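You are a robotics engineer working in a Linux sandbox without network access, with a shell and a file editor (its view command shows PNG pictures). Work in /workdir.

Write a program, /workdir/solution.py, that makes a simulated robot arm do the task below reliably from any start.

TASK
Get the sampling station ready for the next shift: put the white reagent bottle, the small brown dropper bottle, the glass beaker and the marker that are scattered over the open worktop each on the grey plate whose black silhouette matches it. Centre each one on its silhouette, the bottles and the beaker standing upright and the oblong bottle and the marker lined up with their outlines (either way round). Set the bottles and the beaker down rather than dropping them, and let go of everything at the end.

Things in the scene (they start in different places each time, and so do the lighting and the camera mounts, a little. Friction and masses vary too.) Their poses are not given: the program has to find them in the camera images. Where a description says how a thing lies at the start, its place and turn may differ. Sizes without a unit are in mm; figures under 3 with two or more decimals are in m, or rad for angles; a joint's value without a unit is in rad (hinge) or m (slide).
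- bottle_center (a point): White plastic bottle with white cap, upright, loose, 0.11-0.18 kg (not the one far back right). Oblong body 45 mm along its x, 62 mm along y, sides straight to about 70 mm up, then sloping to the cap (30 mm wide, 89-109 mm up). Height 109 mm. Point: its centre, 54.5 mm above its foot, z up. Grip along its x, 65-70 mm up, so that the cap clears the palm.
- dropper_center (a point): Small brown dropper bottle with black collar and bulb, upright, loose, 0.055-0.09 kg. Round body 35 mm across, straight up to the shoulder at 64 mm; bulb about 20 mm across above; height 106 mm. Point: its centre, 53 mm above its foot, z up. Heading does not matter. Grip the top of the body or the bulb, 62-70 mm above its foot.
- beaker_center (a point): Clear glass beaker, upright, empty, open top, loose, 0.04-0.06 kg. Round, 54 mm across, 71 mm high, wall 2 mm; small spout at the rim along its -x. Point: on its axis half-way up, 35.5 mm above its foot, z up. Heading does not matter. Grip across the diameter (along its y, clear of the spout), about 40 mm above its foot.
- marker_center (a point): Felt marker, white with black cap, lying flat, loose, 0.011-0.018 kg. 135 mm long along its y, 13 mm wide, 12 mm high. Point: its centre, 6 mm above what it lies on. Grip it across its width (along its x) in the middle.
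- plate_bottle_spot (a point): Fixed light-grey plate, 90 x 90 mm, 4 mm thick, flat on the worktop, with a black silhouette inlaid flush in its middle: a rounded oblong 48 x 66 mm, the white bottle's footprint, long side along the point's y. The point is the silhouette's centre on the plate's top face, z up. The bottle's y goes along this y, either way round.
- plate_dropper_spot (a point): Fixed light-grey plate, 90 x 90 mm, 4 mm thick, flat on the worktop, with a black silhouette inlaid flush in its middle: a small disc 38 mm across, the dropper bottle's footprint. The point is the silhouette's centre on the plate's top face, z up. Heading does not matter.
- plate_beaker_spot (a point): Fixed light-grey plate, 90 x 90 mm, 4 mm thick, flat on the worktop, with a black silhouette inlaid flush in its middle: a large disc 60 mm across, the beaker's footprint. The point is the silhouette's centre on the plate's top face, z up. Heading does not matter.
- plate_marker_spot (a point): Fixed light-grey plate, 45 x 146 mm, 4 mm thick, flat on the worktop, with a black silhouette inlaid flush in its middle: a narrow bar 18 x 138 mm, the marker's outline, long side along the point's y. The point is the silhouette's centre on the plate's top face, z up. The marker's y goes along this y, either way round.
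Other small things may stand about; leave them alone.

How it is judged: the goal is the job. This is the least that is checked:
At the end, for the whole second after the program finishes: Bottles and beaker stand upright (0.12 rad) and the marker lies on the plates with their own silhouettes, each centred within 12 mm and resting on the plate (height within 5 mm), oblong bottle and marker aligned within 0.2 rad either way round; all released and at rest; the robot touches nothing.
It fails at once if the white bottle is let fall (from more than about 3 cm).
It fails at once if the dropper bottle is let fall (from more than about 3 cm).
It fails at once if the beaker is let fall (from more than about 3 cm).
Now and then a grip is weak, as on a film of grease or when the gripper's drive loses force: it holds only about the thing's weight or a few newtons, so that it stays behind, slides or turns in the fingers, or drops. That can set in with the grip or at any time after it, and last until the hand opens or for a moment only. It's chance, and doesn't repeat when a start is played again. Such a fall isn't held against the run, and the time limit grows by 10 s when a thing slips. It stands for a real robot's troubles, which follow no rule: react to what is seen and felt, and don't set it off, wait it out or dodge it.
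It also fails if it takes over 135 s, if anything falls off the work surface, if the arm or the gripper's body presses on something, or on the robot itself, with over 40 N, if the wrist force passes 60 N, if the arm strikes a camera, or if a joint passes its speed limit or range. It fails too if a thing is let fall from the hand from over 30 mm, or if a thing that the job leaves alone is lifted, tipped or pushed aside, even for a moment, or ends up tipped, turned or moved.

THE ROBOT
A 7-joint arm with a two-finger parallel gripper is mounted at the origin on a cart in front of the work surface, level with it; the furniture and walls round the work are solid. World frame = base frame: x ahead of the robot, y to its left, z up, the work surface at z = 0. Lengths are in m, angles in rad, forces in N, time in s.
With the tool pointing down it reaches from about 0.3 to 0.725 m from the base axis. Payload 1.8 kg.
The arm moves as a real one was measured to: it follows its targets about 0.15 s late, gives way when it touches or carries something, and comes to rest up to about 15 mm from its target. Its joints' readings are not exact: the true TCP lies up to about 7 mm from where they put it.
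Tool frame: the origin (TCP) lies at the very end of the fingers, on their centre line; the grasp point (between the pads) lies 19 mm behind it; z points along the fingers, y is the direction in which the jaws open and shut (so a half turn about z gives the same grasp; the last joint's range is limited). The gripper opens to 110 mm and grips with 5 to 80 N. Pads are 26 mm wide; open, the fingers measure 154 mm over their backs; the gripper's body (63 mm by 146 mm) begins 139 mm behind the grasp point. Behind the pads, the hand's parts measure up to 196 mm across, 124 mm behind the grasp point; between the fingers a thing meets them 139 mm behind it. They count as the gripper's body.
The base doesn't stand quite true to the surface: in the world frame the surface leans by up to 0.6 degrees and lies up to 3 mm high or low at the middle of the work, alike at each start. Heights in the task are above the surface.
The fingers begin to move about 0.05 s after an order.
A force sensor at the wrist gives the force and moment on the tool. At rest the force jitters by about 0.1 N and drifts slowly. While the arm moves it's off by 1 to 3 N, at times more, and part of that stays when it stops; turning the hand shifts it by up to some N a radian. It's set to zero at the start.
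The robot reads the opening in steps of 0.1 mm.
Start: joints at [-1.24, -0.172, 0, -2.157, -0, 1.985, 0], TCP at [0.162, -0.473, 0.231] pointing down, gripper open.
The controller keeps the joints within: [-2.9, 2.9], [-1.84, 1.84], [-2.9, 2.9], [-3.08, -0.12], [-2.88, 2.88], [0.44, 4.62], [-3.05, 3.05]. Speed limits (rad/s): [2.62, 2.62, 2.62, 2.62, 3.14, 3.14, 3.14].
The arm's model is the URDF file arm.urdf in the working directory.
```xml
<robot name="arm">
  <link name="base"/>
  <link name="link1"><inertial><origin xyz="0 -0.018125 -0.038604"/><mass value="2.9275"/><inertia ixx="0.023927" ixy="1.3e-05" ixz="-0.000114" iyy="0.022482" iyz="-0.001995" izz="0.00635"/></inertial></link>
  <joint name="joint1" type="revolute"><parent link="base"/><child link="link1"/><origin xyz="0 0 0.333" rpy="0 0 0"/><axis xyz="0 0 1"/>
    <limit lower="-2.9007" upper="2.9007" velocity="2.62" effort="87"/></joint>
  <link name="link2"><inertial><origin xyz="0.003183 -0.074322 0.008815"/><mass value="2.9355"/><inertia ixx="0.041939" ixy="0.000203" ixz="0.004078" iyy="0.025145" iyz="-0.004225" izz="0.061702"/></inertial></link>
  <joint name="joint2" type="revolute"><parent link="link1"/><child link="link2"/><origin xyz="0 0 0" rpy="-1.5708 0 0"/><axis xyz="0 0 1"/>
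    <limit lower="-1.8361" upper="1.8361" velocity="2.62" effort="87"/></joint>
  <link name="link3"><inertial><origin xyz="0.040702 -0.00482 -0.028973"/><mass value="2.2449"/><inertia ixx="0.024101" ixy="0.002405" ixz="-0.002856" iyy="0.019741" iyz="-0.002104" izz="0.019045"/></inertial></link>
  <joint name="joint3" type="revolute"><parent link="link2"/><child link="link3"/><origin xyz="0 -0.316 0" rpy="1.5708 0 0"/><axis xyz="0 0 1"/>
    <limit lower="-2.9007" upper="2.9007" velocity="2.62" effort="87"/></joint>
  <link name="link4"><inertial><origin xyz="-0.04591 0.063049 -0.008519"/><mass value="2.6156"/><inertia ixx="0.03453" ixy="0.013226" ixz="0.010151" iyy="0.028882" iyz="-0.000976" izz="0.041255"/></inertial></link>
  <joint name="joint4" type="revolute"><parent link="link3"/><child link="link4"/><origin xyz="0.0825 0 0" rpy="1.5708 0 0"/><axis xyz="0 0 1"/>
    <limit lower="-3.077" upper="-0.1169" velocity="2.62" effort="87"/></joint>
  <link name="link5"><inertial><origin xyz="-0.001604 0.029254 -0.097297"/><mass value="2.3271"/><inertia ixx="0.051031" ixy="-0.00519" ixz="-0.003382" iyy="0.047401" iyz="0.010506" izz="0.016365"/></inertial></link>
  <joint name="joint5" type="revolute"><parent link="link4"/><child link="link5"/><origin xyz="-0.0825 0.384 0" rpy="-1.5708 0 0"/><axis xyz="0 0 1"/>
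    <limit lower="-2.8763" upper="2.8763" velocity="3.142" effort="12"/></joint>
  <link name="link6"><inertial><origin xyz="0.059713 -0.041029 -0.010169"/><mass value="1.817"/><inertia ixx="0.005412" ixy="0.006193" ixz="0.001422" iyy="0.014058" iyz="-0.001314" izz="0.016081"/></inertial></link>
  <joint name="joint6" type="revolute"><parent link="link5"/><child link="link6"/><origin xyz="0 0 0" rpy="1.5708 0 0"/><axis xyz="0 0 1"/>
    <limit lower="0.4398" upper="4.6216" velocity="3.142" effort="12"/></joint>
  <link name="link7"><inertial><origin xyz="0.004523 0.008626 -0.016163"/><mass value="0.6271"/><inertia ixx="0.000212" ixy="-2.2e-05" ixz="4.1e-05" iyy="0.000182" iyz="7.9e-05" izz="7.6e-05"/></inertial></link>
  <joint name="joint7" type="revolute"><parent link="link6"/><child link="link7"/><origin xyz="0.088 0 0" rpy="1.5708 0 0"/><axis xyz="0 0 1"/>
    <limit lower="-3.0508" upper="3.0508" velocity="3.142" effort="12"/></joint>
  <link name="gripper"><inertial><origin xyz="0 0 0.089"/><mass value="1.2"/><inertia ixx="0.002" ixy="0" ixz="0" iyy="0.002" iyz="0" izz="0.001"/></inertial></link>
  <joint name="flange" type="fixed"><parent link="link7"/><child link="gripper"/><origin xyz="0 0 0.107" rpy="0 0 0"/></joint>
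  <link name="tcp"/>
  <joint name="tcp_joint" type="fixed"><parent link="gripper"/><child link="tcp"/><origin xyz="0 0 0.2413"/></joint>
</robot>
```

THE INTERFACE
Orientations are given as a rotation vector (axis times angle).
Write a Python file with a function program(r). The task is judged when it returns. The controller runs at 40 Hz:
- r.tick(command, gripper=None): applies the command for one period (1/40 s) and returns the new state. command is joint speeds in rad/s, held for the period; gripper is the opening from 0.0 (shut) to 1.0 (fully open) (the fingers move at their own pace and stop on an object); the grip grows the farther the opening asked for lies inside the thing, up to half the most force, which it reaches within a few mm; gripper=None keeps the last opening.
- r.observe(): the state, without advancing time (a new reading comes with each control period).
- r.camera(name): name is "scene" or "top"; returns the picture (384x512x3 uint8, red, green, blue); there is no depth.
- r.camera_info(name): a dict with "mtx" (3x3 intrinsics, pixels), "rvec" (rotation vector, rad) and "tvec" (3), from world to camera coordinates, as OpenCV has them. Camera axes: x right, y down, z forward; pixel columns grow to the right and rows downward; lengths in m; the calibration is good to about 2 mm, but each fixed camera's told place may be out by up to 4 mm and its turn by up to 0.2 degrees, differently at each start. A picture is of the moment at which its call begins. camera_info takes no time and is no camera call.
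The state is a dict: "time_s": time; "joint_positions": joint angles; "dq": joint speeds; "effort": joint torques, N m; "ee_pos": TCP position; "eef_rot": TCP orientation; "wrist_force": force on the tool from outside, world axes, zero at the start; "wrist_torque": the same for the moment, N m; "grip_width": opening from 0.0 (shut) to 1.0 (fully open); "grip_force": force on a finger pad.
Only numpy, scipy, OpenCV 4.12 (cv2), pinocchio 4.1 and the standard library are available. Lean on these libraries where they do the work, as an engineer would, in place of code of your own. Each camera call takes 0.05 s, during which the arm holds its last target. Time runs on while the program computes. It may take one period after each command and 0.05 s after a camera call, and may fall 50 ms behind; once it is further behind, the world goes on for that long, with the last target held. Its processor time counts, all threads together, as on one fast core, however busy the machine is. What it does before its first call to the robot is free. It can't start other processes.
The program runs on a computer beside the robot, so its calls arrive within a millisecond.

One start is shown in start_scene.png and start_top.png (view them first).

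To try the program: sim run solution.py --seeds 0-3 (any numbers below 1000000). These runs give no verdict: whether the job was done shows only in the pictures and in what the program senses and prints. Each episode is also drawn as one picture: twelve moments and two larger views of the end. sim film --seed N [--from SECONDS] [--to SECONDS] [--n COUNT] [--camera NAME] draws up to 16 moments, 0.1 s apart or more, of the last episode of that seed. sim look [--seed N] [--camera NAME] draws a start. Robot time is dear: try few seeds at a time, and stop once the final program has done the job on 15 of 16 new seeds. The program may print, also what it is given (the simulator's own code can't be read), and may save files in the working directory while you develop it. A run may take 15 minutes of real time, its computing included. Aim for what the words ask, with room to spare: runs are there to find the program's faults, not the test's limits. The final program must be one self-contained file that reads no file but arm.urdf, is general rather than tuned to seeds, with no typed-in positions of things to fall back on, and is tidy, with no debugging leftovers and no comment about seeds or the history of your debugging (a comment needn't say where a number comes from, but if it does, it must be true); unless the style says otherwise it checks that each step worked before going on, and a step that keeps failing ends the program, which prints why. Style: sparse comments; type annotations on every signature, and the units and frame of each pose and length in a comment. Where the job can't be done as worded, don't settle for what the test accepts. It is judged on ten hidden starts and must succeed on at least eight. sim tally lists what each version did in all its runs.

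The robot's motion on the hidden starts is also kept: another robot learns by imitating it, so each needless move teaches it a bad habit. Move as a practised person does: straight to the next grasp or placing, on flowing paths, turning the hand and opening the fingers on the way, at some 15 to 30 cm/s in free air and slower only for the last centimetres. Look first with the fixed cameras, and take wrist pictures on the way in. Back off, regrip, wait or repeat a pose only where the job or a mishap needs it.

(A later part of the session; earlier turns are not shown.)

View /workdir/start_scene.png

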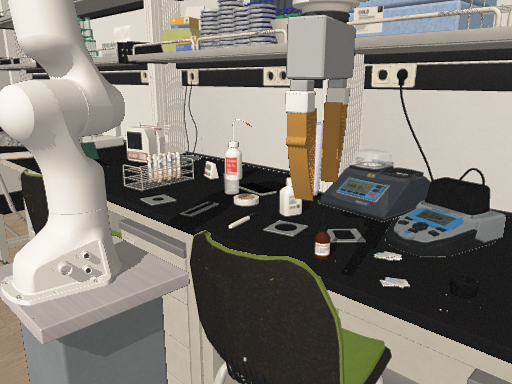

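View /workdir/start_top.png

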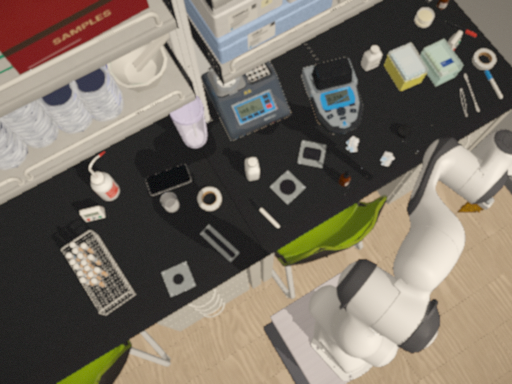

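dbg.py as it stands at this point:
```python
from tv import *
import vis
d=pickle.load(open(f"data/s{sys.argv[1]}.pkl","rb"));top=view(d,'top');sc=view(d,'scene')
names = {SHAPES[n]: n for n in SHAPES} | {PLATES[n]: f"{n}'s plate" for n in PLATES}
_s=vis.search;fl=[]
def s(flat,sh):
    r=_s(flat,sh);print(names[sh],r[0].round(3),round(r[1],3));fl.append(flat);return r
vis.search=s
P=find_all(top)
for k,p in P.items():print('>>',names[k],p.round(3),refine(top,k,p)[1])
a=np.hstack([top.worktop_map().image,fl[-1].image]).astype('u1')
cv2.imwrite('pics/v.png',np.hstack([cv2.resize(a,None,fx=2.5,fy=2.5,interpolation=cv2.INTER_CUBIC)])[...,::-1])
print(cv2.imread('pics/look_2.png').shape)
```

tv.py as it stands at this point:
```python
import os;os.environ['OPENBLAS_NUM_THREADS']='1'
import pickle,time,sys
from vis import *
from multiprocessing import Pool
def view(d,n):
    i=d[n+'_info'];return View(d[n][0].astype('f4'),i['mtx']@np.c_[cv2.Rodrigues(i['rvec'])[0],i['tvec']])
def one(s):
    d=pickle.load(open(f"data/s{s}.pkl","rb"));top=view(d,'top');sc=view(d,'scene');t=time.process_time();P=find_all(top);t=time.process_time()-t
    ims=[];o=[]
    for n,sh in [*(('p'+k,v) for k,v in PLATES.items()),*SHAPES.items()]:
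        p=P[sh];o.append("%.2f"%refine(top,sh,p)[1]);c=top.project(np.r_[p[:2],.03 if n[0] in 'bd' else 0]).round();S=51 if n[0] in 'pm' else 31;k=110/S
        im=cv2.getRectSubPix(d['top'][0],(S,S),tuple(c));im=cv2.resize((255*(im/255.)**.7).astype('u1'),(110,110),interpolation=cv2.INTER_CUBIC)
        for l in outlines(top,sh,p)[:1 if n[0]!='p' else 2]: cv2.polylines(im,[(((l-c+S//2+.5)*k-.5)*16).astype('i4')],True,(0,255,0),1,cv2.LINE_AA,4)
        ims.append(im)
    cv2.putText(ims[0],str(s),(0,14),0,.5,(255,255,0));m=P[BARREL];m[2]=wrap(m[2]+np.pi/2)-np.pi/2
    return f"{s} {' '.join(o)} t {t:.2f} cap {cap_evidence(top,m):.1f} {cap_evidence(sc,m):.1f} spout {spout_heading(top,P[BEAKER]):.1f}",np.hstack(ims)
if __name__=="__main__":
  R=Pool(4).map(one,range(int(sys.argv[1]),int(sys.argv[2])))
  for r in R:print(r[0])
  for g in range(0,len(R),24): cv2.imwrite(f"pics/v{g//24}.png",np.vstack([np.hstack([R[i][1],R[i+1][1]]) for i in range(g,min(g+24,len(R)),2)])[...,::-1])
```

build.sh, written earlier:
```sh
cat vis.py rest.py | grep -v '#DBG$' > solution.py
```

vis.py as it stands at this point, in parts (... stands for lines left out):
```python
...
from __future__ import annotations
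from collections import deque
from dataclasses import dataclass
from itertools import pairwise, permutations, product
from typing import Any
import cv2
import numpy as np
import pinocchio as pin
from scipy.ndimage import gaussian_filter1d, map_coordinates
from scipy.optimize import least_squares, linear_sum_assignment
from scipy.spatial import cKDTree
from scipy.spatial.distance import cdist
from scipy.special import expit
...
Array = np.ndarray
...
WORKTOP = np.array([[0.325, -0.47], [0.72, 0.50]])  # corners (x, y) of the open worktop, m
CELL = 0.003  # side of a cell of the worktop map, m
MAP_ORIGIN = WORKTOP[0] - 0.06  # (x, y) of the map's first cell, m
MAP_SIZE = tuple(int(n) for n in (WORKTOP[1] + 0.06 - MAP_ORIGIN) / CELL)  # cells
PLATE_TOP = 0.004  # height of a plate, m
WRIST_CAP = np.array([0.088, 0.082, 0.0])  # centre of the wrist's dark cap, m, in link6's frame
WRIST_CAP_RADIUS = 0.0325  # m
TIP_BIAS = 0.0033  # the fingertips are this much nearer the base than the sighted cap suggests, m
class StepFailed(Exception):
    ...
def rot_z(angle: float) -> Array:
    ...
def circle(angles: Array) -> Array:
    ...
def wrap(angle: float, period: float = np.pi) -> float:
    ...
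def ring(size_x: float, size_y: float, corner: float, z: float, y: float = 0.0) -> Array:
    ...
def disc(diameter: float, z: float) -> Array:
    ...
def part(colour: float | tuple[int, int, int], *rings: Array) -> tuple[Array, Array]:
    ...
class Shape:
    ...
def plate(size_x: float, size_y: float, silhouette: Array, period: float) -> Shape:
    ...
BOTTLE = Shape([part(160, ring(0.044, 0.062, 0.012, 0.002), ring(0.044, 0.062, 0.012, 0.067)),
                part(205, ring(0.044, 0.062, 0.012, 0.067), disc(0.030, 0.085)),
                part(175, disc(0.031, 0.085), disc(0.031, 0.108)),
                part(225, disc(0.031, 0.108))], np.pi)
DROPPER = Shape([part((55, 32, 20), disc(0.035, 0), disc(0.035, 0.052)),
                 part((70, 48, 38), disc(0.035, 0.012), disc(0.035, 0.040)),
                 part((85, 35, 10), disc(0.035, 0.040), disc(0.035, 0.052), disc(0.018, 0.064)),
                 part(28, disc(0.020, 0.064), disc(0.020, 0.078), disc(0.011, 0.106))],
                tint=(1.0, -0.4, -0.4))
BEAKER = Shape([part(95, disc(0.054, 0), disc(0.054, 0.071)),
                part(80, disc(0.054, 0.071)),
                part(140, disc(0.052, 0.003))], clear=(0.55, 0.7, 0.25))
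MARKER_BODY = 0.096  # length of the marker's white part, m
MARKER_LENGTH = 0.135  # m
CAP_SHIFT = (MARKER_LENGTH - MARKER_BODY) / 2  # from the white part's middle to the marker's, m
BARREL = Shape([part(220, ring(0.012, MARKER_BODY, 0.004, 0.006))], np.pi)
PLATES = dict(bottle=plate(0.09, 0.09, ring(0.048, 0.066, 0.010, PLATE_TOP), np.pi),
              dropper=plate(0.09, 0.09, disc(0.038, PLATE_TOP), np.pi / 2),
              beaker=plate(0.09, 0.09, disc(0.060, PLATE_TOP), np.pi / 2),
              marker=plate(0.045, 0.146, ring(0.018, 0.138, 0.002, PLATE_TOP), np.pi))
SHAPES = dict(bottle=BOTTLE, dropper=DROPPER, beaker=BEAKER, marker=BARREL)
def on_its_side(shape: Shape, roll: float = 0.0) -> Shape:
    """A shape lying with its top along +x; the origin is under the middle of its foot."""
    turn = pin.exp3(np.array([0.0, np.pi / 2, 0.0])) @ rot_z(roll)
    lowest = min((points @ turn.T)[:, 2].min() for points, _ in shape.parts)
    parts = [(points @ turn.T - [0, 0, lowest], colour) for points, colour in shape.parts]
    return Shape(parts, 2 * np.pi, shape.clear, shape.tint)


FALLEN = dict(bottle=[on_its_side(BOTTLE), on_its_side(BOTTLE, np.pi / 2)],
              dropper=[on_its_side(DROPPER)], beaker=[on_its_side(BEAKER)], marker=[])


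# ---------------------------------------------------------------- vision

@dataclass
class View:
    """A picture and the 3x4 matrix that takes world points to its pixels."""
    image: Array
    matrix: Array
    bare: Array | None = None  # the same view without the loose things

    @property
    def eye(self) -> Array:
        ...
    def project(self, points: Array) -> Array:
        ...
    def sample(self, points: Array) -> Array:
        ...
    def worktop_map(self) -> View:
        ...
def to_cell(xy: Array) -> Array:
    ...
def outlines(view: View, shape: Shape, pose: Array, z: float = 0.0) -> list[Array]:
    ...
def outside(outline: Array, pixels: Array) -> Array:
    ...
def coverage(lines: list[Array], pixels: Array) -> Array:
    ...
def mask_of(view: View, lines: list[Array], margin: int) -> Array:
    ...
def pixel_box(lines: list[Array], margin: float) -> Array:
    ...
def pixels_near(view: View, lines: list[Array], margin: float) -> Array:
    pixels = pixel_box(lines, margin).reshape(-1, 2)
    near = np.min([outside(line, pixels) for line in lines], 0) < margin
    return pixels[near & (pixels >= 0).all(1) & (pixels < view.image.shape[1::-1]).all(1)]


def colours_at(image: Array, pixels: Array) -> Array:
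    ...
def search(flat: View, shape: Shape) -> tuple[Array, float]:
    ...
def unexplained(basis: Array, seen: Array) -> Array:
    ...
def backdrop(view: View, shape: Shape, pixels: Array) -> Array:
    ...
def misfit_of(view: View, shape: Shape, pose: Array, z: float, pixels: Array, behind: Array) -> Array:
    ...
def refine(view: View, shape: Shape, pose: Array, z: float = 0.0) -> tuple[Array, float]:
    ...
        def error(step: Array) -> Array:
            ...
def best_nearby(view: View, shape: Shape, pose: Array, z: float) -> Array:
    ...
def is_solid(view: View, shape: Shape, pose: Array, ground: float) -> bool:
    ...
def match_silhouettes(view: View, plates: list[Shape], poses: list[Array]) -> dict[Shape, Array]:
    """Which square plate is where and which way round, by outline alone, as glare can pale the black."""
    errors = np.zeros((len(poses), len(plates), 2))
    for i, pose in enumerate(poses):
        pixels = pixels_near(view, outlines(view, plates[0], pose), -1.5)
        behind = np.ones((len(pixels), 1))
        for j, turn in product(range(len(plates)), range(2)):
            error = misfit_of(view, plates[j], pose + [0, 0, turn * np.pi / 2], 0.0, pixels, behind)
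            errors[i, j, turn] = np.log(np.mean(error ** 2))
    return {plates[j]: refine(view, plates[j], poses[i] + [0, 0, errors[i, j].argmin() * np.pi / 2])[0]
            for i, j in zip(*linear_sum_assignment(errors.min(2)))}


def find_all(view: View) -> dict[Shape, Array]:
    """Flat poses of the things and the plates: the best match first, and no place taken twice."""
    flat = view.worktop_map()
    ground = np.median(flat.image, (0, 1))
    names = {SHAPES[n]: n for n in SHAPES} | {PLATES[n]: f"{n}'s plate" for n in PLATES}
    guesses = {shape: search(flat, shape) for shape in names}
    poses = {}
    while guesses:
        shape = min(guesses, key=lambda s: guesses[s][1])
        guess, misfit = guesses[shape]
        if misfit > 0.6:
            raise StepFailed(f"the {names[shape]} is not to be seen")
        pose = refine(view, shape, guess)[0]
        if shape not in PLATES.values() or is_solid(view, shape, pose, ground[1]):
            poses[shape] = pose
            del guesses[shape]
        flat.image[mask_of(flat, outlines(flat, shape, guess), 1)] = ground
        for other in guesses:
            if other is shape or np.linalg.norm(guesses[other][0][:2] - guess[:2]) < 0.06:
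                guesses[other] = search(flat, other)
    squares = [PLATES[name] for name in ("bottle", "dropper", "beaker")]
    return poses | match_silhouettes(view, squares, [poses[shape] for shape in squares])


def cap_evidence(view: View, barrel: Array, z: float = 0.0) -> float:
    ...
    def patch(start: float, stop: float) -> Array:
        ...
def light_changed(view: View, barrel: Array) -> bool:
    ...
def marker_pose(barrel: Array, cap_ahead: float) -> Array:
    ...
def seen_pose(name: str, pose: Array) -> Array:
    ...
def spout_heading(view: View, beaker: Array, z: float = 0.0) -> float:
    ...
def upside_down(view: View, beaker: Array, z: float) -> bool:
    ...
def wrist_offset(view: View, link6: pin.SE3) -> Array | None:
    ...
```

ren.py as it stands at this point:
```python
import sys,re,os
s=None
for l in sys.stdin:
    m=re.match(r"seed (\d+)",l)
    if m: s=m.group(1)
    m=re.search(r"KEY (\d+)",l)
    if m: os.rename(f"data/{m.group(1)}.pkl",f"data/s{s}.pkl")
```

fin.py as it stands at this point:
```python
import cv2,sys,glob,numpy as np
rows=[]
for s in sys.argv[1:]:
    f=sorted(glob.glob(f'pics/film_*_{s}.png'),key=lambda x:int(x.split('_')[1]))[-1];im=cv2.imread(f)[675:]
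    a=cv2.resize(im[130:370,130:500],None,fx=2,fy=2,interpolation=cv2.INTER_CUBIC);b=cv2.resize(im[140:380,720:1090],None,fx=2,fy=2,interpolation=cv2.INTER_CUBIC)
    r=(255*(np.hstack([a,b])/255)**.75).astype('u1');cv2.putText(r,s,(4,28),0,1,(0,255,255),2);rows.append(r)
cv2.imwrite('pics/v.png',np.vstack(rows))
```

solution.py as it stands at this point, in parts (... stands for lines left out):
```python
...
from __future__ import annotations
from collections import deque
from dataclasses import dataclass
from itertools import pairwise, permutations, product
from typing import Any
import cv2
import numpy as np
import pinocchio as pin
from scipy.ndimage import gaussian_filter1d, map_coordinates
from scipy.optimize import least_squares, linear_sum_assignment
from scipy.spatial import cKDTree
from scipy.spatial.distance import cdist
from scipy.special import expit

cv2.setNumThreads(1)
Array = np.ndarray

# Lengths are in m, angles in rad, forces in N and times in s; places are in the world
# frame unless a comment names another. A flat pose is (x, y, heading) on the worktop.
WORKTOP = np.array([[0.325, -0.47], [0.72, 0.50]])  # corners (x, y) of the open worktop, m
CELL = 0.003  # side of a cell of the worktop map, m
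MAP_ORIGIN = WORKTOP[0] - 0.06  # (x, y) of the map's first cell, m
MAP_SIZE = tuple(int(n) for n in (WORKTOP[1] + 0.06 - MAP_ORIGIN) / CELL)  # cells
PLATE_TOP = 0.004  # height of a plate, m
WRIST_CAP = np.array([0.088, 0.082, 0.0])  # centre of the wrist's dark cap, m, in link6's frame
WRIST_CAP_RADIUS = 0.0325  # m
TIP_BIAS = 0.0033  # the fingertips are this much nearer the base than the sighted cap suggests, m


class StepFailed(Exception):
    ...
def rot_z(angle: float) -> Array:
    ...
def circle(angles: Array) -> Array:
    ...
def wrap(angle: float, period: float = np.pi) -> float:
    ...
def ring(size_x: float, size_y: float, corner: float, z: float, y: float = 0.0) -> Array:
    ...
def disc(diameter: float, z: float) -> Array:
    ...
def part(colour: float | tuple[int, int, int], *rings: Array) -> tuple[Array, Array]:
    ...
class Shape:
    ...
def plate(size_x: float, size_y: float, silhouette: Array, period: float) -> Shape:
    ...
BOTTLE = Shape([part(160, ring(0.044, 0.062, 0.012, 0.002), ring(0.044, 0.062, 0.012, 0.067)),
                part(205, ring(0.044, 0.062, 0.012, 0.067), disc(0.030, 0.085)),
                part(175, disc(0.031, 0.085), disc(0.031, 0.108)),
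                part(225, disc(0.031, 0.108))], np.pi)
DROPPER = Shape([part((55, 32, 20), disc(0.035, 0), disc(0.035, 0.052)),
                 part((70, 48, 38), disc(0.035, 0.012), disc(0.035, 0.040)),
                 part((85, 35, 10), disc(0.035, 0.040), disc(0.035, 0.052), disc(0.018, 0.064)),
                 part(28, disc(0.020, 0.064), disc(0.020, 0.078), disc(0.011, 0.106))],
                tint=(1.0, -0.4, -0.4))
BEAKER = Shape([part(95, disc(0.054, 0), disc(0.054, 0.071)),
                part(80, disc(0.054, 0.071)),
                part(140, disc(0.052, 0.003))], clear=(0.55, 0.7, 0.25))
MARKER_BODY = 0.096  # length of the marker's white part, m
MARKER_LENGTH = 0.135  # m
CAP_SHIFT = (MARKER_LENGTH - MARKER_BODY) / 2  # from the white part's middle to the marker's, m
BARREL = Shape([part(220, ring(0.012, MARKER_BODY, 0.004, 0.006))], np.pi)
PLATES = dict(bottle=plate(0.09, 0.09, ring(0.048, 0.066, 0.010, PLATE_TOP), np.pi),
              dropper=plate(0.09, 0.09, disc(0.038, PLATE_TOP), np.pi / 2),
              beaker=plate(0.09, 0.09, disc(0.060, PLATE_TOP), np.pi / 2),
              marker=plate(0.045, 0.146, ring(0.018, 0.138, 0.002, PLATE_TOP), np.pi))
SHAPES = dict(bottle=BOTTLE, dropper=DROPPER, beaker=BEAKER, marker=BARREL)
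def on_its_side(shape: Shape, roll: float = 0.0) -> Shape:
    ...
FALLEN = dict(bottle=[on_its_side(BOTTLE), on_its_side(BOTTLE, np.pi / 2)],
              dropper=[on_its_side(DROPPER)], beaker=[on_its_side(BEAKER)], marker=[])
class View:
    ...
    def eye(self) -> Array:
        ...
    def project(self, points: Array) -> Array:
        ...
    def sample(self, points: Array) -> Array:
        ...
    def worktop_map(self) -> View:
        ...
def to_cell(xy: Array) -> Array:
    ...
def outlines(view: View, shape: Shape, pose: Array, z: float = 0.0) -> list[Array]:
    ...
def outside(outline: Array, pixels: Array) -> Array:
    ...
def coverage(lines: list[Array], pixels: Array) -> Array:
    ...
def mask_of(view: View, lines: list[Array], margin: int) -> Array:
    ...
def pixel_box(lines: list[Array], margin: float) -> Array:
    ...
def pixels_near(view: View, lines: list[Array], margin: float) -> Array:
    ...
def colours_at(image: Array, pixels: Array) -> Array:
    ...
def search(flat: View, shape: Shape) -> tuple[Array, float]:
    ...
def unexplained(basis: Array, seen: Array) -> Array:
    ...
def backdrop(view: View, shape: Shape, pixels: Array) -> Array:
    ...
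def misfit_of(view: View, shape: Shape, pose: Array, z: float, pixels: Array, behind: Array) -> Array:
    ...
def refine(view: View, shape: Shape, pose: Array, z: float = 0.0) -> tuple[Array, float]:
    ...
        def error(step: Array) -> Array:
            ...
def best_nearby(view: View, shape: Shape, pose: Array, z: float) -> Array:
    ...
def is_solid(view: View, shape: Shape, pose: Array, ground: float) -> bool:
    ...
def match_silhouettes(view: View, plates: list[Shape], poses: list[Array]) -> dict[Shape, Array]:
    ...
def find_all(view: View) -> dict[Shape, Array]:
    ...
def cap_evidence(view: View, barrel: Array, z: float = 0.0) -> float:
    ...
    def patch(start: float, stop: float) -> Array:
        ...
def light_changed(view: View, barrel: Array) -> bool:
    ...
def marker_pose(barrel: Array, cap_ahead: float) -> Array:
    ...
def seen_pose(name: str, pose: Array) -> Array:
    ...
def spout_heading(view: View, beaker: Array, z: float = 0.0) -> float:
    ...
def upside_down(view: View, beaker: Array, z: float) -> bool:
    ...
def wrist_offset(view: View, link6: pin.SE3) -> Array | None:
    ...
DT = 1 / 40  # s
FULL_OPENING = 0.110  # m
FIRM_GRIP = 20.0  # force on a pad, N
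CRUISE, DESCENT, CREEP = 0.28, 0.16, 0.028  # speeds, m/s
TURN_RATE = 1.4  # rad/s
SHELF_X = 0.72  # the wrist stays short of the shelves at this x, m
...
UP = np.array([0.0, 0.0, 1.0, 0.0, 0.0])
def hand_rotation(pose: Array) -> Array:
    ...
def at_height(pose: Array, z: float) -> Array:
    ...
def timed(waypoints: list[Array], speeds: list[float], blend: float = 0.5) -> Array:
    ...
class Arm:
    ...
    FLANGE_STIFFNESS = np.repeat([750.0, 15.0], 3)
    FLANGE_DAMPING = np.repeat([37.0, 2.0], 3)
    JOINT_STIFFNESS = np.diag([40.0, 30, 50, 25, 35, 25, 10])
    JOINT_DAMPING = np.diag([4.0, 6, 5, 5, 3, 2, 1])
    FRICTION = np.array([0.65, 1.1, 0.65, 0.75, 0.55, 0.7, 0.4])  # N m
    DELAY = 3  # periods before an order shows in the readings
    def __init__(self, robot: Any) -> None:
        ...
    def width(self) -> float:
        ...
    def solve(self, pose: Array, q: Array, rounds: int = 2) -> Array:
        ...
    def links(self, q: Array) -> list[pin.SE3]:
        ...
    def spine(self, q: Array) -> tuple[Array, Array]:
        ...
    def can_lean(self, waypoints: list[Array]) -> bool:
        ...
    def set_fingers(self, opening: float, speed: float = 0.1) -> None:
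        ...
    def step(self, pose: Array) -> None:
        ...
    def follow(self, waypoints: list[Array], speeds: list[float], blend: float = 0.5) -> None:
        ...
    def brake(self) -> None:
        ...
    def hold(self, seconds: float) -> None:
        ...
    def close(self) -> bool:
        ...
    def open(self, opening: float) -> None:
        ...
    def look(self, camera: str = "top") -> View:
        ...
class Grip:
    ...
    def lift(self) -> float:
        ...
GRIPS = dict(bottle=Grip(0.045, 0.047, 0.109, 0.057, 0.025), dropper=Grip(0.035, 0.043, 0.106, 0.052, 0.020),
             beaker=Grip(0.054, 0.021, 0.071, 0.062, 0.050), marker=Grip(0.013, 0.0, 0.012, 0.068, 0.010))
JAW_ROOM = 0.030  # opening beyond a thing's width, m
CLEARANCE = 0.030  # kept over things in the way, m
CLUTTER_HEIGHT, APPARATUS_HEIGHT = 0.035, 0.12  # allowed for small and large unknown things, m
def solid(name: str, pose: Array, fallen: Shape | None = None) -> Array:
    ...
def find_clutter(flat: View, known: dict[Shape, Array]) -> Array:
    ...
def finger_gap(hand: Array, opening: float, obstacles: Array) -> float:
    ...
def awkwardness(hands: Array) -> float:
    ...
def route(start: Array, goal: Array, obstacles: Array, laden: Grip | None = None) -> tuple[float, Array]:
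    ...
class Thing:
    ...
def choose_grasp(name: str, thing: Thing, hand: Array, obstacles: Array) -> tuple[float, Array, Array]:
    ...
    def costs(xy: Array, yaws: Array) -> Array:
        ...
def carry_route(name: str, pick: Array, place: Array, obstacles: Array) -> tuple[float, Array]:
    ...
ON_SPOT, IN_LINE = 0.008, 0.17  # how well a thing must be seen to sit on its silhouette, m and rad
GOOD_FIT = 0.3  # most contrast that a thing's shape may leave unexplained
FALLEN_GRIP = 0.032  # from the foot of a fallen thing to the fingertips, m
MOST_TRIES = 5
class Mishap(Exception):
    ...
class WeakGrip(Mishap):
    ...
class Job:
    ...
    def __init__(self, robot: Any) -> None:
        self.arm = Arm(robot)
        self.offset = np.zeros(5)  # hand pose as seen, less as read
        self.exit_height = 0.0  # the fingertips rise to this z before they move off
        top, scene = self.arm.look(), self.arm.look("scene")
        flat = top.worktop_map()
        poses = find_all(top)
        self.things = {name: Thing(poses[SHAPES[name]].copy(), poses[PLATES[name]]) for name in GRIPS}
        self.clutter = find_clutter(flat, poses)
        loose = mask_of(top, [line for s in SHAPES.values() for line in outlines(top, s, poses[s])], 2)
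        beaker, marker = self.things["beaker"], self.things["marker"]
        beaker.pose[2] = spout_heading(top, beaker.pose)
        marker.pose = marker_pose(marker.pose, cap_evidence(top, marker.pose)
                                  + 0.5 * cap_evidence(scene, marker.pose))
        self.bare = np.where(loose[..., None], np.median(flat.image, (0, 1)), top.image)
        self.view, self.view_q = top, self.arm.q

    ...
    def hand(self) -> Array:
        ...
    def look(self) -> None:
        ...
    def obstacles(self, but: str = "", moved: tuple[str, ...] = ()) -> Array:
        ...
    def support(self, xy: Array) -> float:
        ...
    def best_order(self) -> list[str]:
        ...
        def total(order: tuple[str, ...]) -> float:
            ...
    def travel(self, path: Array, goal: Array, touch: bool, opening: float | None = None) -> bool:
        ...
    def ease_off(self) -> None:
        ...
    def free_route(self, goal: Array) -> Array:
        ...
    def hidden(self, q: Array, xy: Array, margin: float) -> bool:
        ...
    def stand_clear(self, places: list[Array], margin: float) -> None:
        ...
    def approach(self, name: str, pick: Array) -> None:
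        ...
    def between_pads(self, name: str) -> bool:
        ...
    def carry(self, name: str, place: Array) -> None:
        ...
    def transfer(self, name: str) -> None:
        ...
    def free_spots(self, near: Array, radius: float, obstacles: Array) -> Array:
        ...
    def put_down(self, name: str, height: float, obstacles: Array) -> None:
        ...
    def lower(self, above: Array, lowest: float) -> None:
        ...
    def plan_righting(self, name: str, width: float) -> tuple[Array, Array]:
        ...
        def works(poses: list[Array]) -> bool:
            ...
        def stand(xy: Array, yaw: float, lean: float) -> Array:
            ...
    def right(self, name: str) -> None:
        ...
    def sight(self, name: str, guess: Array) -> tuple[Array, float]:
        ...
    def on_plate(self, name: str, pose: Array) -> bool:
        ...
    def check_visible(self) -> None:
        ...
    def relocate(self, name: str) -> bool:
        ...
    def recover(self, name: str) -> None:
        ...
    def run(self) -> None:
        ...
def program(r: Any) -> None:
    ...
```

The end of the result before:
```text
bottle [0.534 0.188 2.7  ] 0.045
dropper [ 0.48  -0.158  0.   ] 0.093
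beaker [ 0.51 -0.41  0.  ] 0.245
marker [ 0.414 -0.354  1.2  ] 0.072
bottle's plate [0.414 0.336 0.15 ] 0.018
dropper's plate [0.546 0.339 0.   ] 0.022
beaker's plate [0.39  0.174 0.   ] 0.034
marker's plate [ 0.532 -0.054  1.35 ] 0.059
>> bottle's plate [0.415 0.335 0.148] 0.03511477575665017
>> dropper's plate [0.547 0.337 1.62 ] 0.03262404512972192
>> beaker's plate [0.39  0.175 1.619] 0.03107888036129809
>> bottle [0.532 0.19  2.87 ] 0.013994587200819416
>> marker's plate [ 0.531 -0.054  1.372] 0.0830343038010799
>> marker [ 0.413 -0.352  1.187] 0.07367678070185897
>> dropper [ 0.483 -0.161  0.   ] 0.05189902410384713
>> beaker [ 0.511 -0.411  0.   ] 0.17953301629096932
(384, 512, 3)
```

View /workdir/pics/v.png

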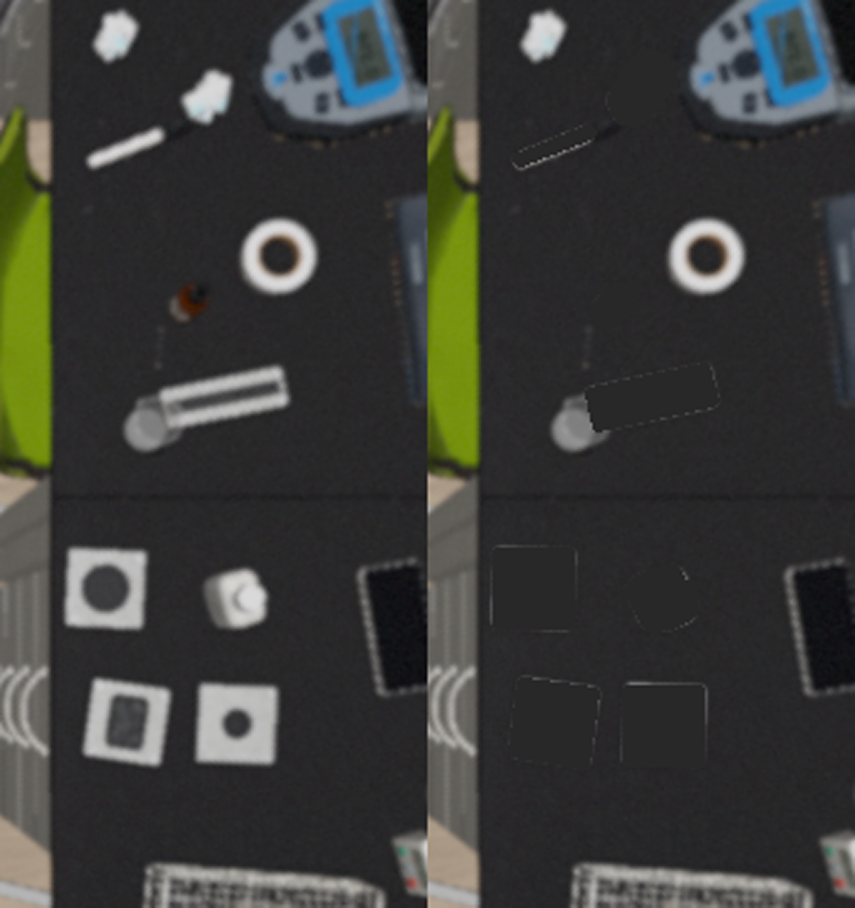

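```bash
cd /workdir && python - <<'E'
def sub(f,a,b):
    s=open(f).read();assert s.count(a)==1,(f,a,s.count(a));open(f,'w').write(s.replace(a,b))
sub('vis.py','''without the loose things
''','''without the loose things
    ignored: Array | None = None  # mask of the pixels that fits leave out
''')
sub('vis.py','''    return pixels[near & (pixels >= 0).all(1) & (pixels < view.image.shape[1::-1]).all(1)]
''','''    pixels = pixels[near & (pixels >= 0).all(1) & (pixels < view.image.shape[1::-1]).all(1)]
    return pixels if view.ignored is None else pixels[~colours_at(view.ignored, pixels)]
''')
sub('vis.py','''def find_all(''','''def apart(view: View, shape: Shape, poses: dict[Shape, Array]) -> View:
    """The view with all but one of the shapes at these flat poses ignored."""
    lines = [line for other, pose in poses.items() if other is not shape for line in outlines(view, other, pose)]
    return View(view.image, view.matrix, ignored=mask_of(view, lines, 1))


def find_all(''')
s=open('vis.py').read()
a=s.index("    poses = {}\n    while guesses:");b=s.index("    squares = [PLATES[name]")
s=s[:a]+'''    poses, stale = {}, set()
    while guesses:
        shape = min(guesses, key=lambda s: guesses[s][1])
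        if shape in stale:
            stale.remove(shape)
            guesses[shape] = search(flat, shape)
            continue
        guess, misfit = guesses[shape]
        if misfit > 0.6:
            raise StepFailed(f"the {names[shape]} is not to be seen")
        pose = refine(apart(view, shape, poses), shape, guess)[0]
        if shape not in PLATES.values() or is_solid(view, shape, pose, ground[1]):
            poses[shape] = pose
            del guesses[shape]
        flat.image[mask_of(flat, outlines(flat, shape, guess), 1)] = ground
        stale = set(guesses)
'''+s[b:]
s=s.replace('''    return poses | match_silhouettes(view, squares, [poses[shape] for shape in squares])
''','''    poses |= match_silhouettes(view, squares, [poses[shape] for shape in squares])
    return {shape: refine(apart(view, shape, poses), shape, pose)[0] for shape, pose in poses.items()}
''')
s=s.replace('''    return {plates[j]: refine(view, plates[j], poses[i] + [0, 0, errors[i, j].argmin() * np.pi / 2])[0]
''','''    return {plates[j]: poses[i] + [0, 0, errors[i, j].argmin() * np.pi / 2]
''')
open('vis.py','w').write(s)
sub('rest.py','spout_heading(top, beaker.pose)','spout_heading(apart(top, BEAKER, poses), beaker.pose)')
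E
python dbg.py 201; python - <<'E'
import cv2,pickle,numpy as np
a=cv2.imread('/workdir/pics/look_2.png')[...,::-1].astype(float);b=pickle.load(open('/workdir/data/s201.pkl','rb'))['top'][0].astype(float)
for s in (0.01,.5,.7,.9,1.1): print(s,(cv2.GaussianBlur(a,(0,0),s)-b).std(),(a-b).mean())
E
```

```text
bottle [0.534 0.188 2.7  ] 0.045
dropper [ 0.48  -0.158  0.   ] 0.093
beaker [ 0.51 -0.41  0.  ] 0.245
marker [ 0.414 -0.354  1.2  ] 0.072
bottle's plate [0.414 0.336 0.15 ] 0.018
dropper's plate [0.546 0.339 0.   ] 0.022
beaker's plate [0.39  0.174 0.   ] 0.034
marker's plate [ 0.532 -0.054  1.35 ] 0.059
dropper's plate [0.546 0.339 0.   ] 0.022
beaker's plate [0.39  0.174 0.   ] 0.034
bottle [0.534 0.188 2.7  ] 0.045
marker's plate [ 0.532 -0.054  1.35 ] 0.059
marker [ 0.414 -0.354  1.2  ] 0.072
dropper [ 0.48  -0.158  0.   ] 0.091
beaker [ 0.435 -0.015  0.   ] 0.148
>> bottle's plate [0.415 0.335 0.148] 0.03511477575665017
>> dropper's plate [0.547 0.337 1.62 ] 0.03262404512972192
>> beaker's plate [0.39  0.175 1.619] 0.03107888036129809
>> bottle [0.532 0.19  2.87 ] 0.013994588302413914
>> marker's plate [ 0.532 -0.054  1.376] 0.08304255172796236
>> marker [ 0.413 -0.352  1.187] 0.0736227974493103
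>> dropper [ 0.483 -0.161  0.   ] 0.05189525875123414
>> beaker [ 0.44  -0.018  0.   ] 0.7342557385656716
(384, 512, 3)
0.01 2.059461684417364 -0.0012003580729166667
0.5 2.1618826724819167 -0.0012003580729166667
0.7 3.163805125943714 -0.0012003580729166667
0.9 4.32482530877206 -0.0012003580729166667
1.1 5.54486292879632 -0.0012003580729166667
```

```bash
cd /workdir && mkdir -p looks && for s in $(seq 1000 1239); do f=$(sim look --seed $s --camera top | sed 's/picture: //'); mv $f looks/$s.png || break; done; ls looks | wc -l
cat > lk.py <<'E'
from tv import *
import vis
d0=pickle.load(open("data/s1.pkl","rb"));ref=view(d0,'top');sift=cv2.SIFT_create()
g=lambda im:cv2.cvtColor(im.astype('u1'),cv2.COLOR_RGB2GRAY)
m=np.zeros((384,512),'u1');cv2.fillConvexPoly(m,ref.project(np.array([[.3,-1.1,0],[.3,1,0],[.85,1,0],[.85,-1.1,0]])).astype('i4'),255)
k0,f0=sift.detectAndCompute(g(ref.image),m)
def load(s):
    if s<1000: return view(pickle.load(open(f"data/s{s}.pkl","rb")),'top')
    im=cv2.imread(f'looks/{s}.png')[...,::-1].copy();k,f=sift.detectAndCompute(g(im),None)
    ms=[a for a,b in cv2.BFMatcher().knnMatch(f0,f,2) if a.distance<.75*b.distance]
    A,_=cv2.estimateAffinePartial2D(np.float32([k0[a.queryIdx].pt for a in ms]),np.float32([k[a.trainIdx].pt for a in ms]),ransacReprojThreshold=2)
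    return View(im.astype('f4'),np.vstack([A,[0,0,1]])@ref.matrix)
names = {SHAPES[n]: n for n in SHAPES} | {PLATES[n]: f"p{n}" for n in PLATES}
def one(s):
    top=load(s);last={};fl=[]
    def sr(flat,sh):
        r=search(flat,sh);last[sh]=r[1];fl.append(flat);return r
    vis.search=sr
    try:P=find_all(top)
    except Exception as e: return f"{s} FAIL {e!r}",np.zeros((80,640,3),'u1'),None
    ims=[];o=[];mg=[]
    for sh in [*PLATES.values(),*SHAPES.values()]:
        n=names[sh];p=P[sh];c=top.project(np.r_[p[:2],.03 if n[0] in 'bd' else 0]).round();S=51 if n[0] in 'pm' else 31;k=80/S
        mg.append((last[sh],search(fl[-1],sh)[1],refine(apart(top,sh,P),sh,p)[1]))
        im=cv2.getRectSubPix(top.image,(S,S),tuple(c));im=cv2.resize((255*(im/255.)**.7).astype('u1'),(80,80),interpolation=cv2.INTER_CUBIC)
        for l in outlines(top,sh,p)[:1 if n[0]!='p' else 2]: cv2.polylines(im,[(((l-c+S//2+.5)*k-.5)*16).astype('i4')],True,(0,255,0),1,cv2.LINE_AA,4)
        ims.append(im)
    cv2.putText(ims[0],str(s),(0,12),0,.45,(255,255,0))
    return str(s),np.hstack(ims),np.array(mg)
if __name__=="__main__":
    R=Pool(4).map(one,[*range(56),201,*range(1000,1240)]);pickle.dump(R,open('lk.pkl','wb'))
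    for r in R:
        if r[2] is None:print(r[0])
    R=[r for r in R if r[2] is not None];M=np.array([r[2] for r in R])
    for j,n in enumerate('pbottle pdropper pbeaker pmarker bottle dropper beaker marker'.split()):
        print(n,'own',np.percentile(M[:,j,0],[50,95,100]).round(2),'rival',np.percentile(M[:,j,1],[0,5,50]).round(2),'fit',np.percentile(M[:,j,2],[50,95,100]).round(2),[(R[i][0],*M[i,j].round(2).tolist()) for i in np.argsort(M[:,j,1]/M[:,j,0])[:4]])
    z=np.maximum((M[:,:,0]/M[:,:,1]).max(1)/.6,(M[:,:,2]/np.percentile(M[:,:,2],95,axis=0)).max(1)/1.5);w=np.argsort(-z)[:45]
    cv2.imwrite("pics/v.png",np.vstack([np.hstack([R[i][1] for i in w[k:k+3]]) for k in range(0,45,3)])[...,::-1])
E
time python lk.py
```

View /workdir/pics/v.png

```text
240
pbottle own [0.03 0.07 0.18] rival [0.43 0.44 0.46] fit [0.03 0.04 0.13] [('1022', 0.18, 0.45, 0.02), ('1225', 0.17, 0.45, 0.13), ('1037', 0.14, 0.43, 0.06), ('1200', 0.13, 0.43, 0.04)]
pdropper own [0.02 0.04 0.16] rival [0.24 0.28 0.29] fit [0.03 0.05 0.33] [('1121', 0.16, 0.28, 0.33), ('1022', 0.11, 0.28, 0.08), ('49', 0.11, 0.29, 0.09), ('1123', 0.09, 0.29, 0.07)]
pbeaker own [0.03 0.05 0.18] rival [0.4  0.41 0.43] fit [0.03 0.03 0.14] [('20', 0.18, 0.44, 0.09), ('1029', 0.13, 0.45, 0.06), ('1176', 0.12, 0.43, 0.06), ('1235', 0.1, 0.42, 0.04)]
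pmarker own [0.06 0.15 0.29] rival [0.45 0.46 0.49] fit [0.04 0.05 0.41] [('1046', 0.27, 0.52, 0.08), ('1184', 0.29, 0.6, 0.41), ('1130', 0.21, 0.52, 0.05), ('1168', 0.2, 0.56, 0.22)]
bottle own [0.05 0.1  0.17] rival [0.24 0.26 0.28] fit [0.02 0.03 0.12] [('5', 0.17, 0.27, 0.1), ('16', 0.13, 0.27, 0.03), ('1148', 0.12, 0.26, 0.02), ('48', 0.12, 0.27, 0.03)]
dropper own [0.1  0.16 0.31] rival [0.29 0.37 0.43] fit [0.05 0.08 0.14] [('1081', 0.31, 0.35, 0.06), ('20', 0.25, 0.4, 0.08), ('23', 0.23, 0.41, 0.04), ('1130', 0.18, 0.32, 0.04)]
beaker own [0.04 0.06 0.15] rival [0.19 0.23 0.25] fit [0.05 0.08 0.36] [('201', 0.15, 0.25, 0.06), ('1045', 0.15, 0.25, 0.03), ('1024', 0.12, 0.23, 0.36), ('1210', 0.1, 0.24, 0.06)]
marker own [0.08 0.13 0.18] rival [0.13 0.19 0.35] fit [0.06 0.08 0.12] [('1121', 0.11, 0.13, 0.08), ('1155', 0.13, 0.16, 0.07), ('1046', 0.15, 0.2, 0.06), ('1022', 0.11, 0.15, 0.05)]

real	2m2.579s
user	7m39.337s
sys	0m1.585s
```

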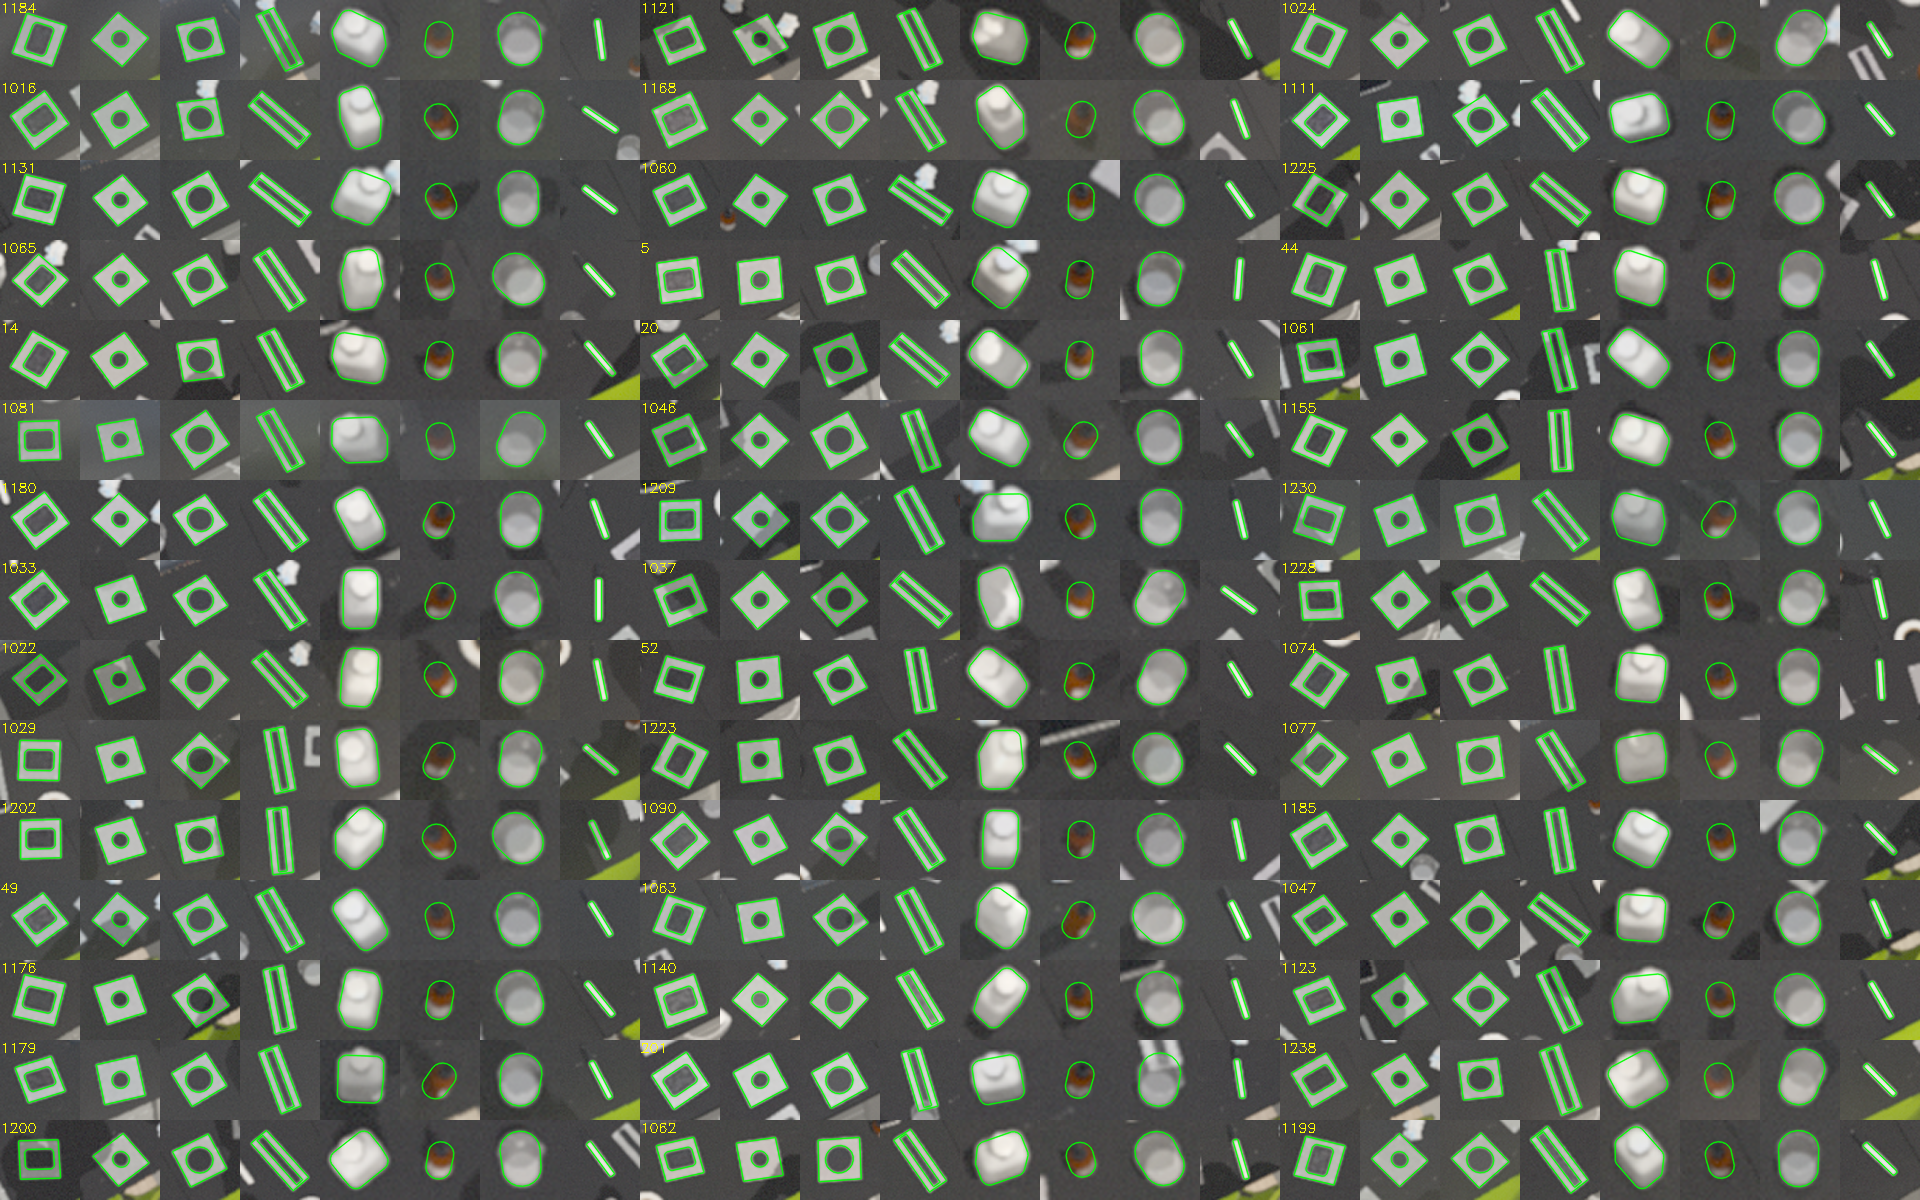

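```bash
cd /workdir && cat > lk2.py <<'E'
from lk import *
ims=[]
def crop(v,sh,p,S=61):
    c=v.project(np.r_[p[:2],0]).round();k=380/S
    im=cv2.resize((255*(cv2.getRectSubPix(v.image,(S,S),tuple(c))/255)**.7).astype('u1'),(380,380),interpolation=cv2.INTER_CUBIC)
    for l in outlines(v,sh,p): cv2.polylines(im,[(((l-c+S//2+.5)*k-.5)*16).astype('i4')],True,(0,255,0),1,cv2.LINE_AA,4)
    ims.append(im)
for s,sh in ((1184,PLATES['marker']),(1121,PLATES['dropper']),(1024,BEAKER),(201,BEAKER),(1168,PLATES['marker'])):
    v=load(s);crop(v,sh,find_all(v)[sh])
for s,sh in ((1121,BARREL),(1155,BARREL),(1046,BARREL),(1022,BARREL),(1081,DROPPER)):
    v=load(s);fl=[]
    def sr(flat,sh):
        fl.append(flat);return search(flat,sh)
    vis.search=sr;P=find_all(v);r=search(fl[-1],sh);print(s,P[sh],r);crop(v,sh,r[0])
cv2.imwrite('pics/v.png',np.vstack([np.hstack(ims[i:i+5]) for i in (0,5)])[...,::-1])
E
python lk2.py
```

View /workdir/pics/v.png

```text
1121 [0.40117414 0.03971234 1.53174011] (array([0.7025, 0.234 , 3.    ]), 0.1300603151321411)
1155 [ 0.38517518 -0.30771739  1.72468587] (array([0.6965, 0.207 , 3.    ]), 0.1603947877883911)
1046 [ 0.58968428 -0.03528343  1.70306931] (array([0.6965, 0.207 , 3.    ]), 0.19515222311019897)
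1022 [0.46681593 0.12857663 1.2787748 ] (array([0.6965, 0.201 , 3.    ]), 0.14786475896835327)
1081 [0.64455663 0.12291236 0.        ] (array([ 0.5075    , -0.40716667,  0.        ]), 0.3477322459220886)
```

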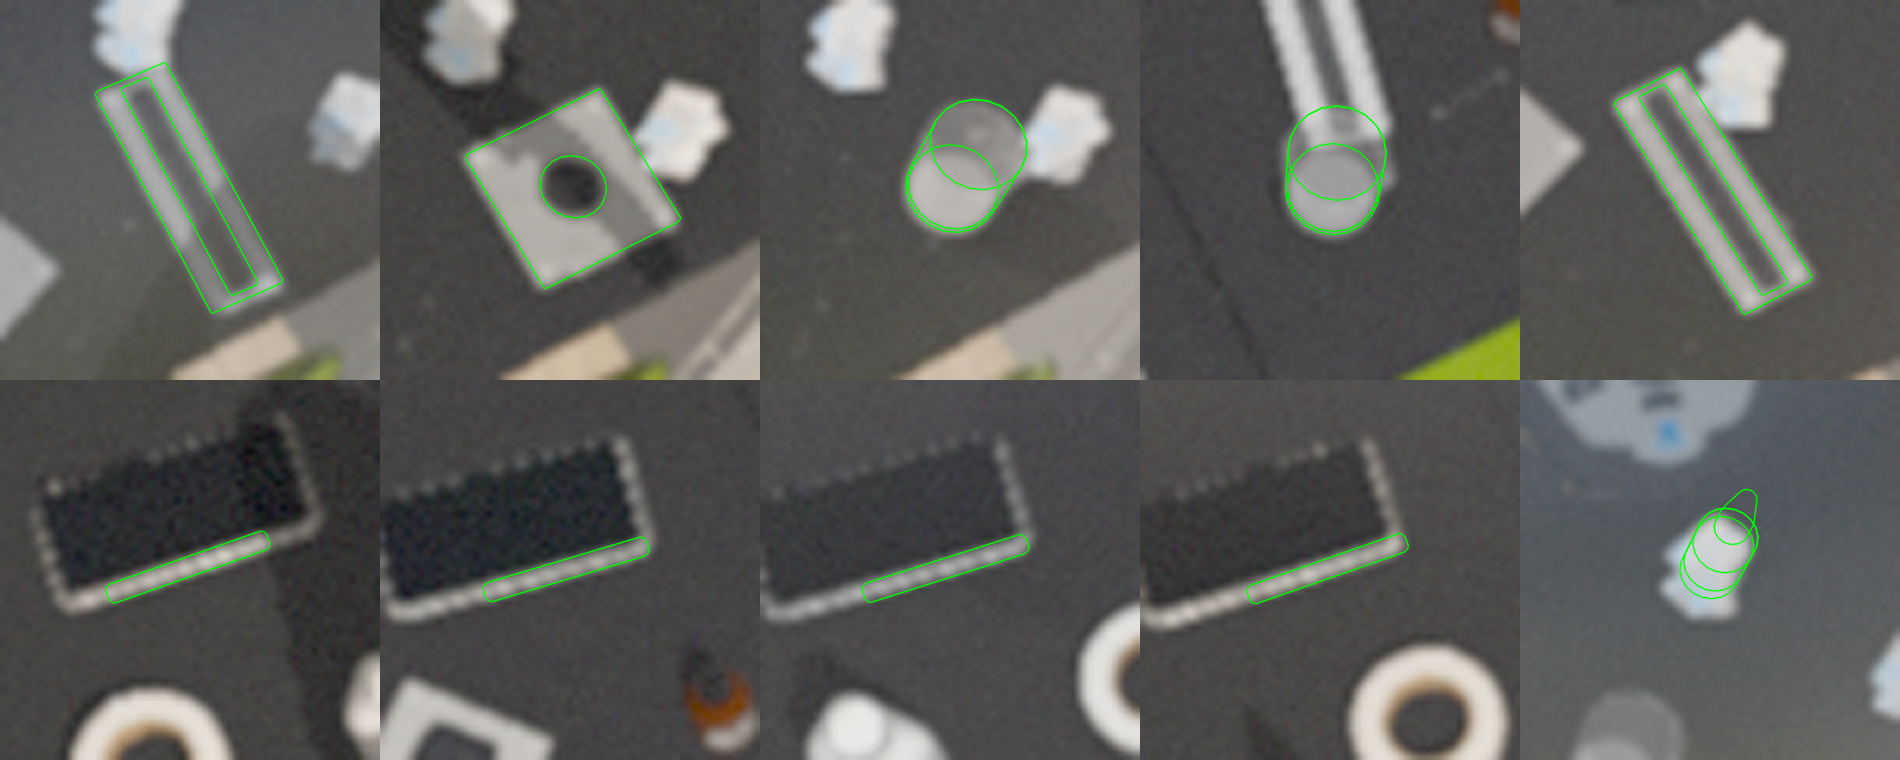

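```bash
cd /workdir && cat > lk3.py <<'E'
from lk import *
def f(s):
    P=find_all(load(s));return [P[sh] for sh in names]
if __name__=="__main__":
    S=[*range(56),201,*range(1000,1240)];A=np.array(Pool(4).map(f,S));np.save('poses.npy',A)
    for j,n in enumerate(names.values()): print(n,A[:,j,:2].min(0).round(3),A[:,j,:2].max(0).round(3),np.hypot(*A[:,j,:2].T).max().round(3))
E
python lk3.py
```

```text
bottle [ 0.372 -0.404] [0.656 0.405] 0.716
dropper [ 0.362 -0.405] [0.654 0.348] 0.711
beaker [ 0.366 -0.411] [0.649 0.42 ] 0.713
marker [ 0.377 -0.374] [0.623 0.371] 0.702
pbottle [ 0.387 -0.395] [0.647 0.415] 0.699
pdropper [ 0.385 -0.412] [0.658 0.42 ] 0.718
pbeaker [ 0.382 -0.394] [0.652 0.422] 0.716
pmarker [ 0.408 -0.382] [0.635 0.412] 0.706
```

```bash
cd /workdir && python - <<'E'
def sub(f,a,b):
    s=open(f).read();assert s.count(a)==1,(f,a,s.count(a));open(f,'w').write(s.replace(a,b))
sub('vis.py','[0.72, 0.50]','[0.68, 0.50]')
sub('vis.py','(WORKTOP[1] + 0.06 - MAP_ORIGIN)','(WORKTOP[1] + [0.10, 0.06] - MAP_ORIGIN)')
sub('vis.py','''    lines = [line for other, pose in poses.items() if other is not shape for line in outlines(view, other, pose)]
''','''    lines = [line for other in poses if other is not shape for line in outlines(view, other, poses[other])]
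''')
E
cp poses.npy poses0.npy; python lk.py; python lk3.py >/dev/null; python -c "
import numpy as np
a,b=np.load('poses.npy'),np.load('poses0.npy');print(np.sort(np.linalg.norm((a-b)[...,:2],axis=2).ravel())[-5:])"; bash build.sh; awk 'length>112' solution.py
```

```text
pbottle own [0.04 0.06 0.18] rival [0.43 0.45 0.47] fit [0.03 0.04 0.13] [('1225', 0.18, 0.45, 0.13), ('1022', 0.18, 0.48, 0.02), ('1037', 0.15, 0.45, 0.06), ('1200', 0.12, 0.45, 0.04)]
pdropper own [0.02 0.04 0.16] rival [0.24 0.28 0.29] fit [0.03 0.05 0.33] [('1121', 0.16, 0.28, 0.33), ('49', 0.12, 0.29, 0.09), ('1022', 0.11, 0.28, 0.08), ('1123', 0.09, 0.29, 0.07)]
pbeaker own [0.03 0.05 0.18] rival [0.4  0.41 0.43] fit [0.03 0.03 0.14] [('20', 0.18, 0.44, 0.09), ('1029', 0.14, 0.45, 0.06), ('1176', 0.12, 0.43, 0.06), ('1235', 0.1, 0.42, 0.04)]
pmarker own [0.06 0.15 0.28] rival [0.46 0.47 0.5 ] fit [0.04 0.05 0.41] [('1046', 0.26, 0.52, 0.08), ('1184', 0.28, 0.61, 0.41), ('1130', 0.21, 0.53, 0.05), ('1168', 0.2, 0.56, 0.22)]
bottle own [0.05 0.09 0.16] rival [0.24 0.28 0.29] fit [0.02 0.03 0.12] [('5', 0.16, 0.29, 0.1), ('16', 0.12, 0.29, 0.03), ('48', 0.11, 0.28, 0.03), ('1237', 0.11, 0.29, 0.02)]
dropper own [0.1  0.17 0.31] rival [0.29 0.37 0.43] fit [0.05 0.08 0.14] [('1081', 0.31, 0.35, 0.06), ('20', 0.26, 0.42, 0.08), ('1130', 0.19, 0.33, 0.04), ('23', 0.23, 0.41, 0.04)]
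beaker own [0.04 0.06 0.14] rival [0.2  0.23 0.25] fit [0.05 0.08 0.36] [('1024', 0.13, 0.23, 0.36), ('201', 0.14, 0.25, 0.06), ('1045', 0.14, 0.25, 0.03), ('1210', 0.1, 0.24, 0.06)]
marker own [0.08 0.13 0.18] rival [0.4  0.54 0.58] fit [0.06 0.08 0.12] [('1081', 0.13, 0.4, 0.06), ('1024', 0.18, 0.59, 0.09), ('1046', 0.15, 0.58, 0.06), ('16', 0.15, 0.58, 0.08)]
[0.00056288 0.0006442  0.00067919 0.00079413 0.00083966]
```

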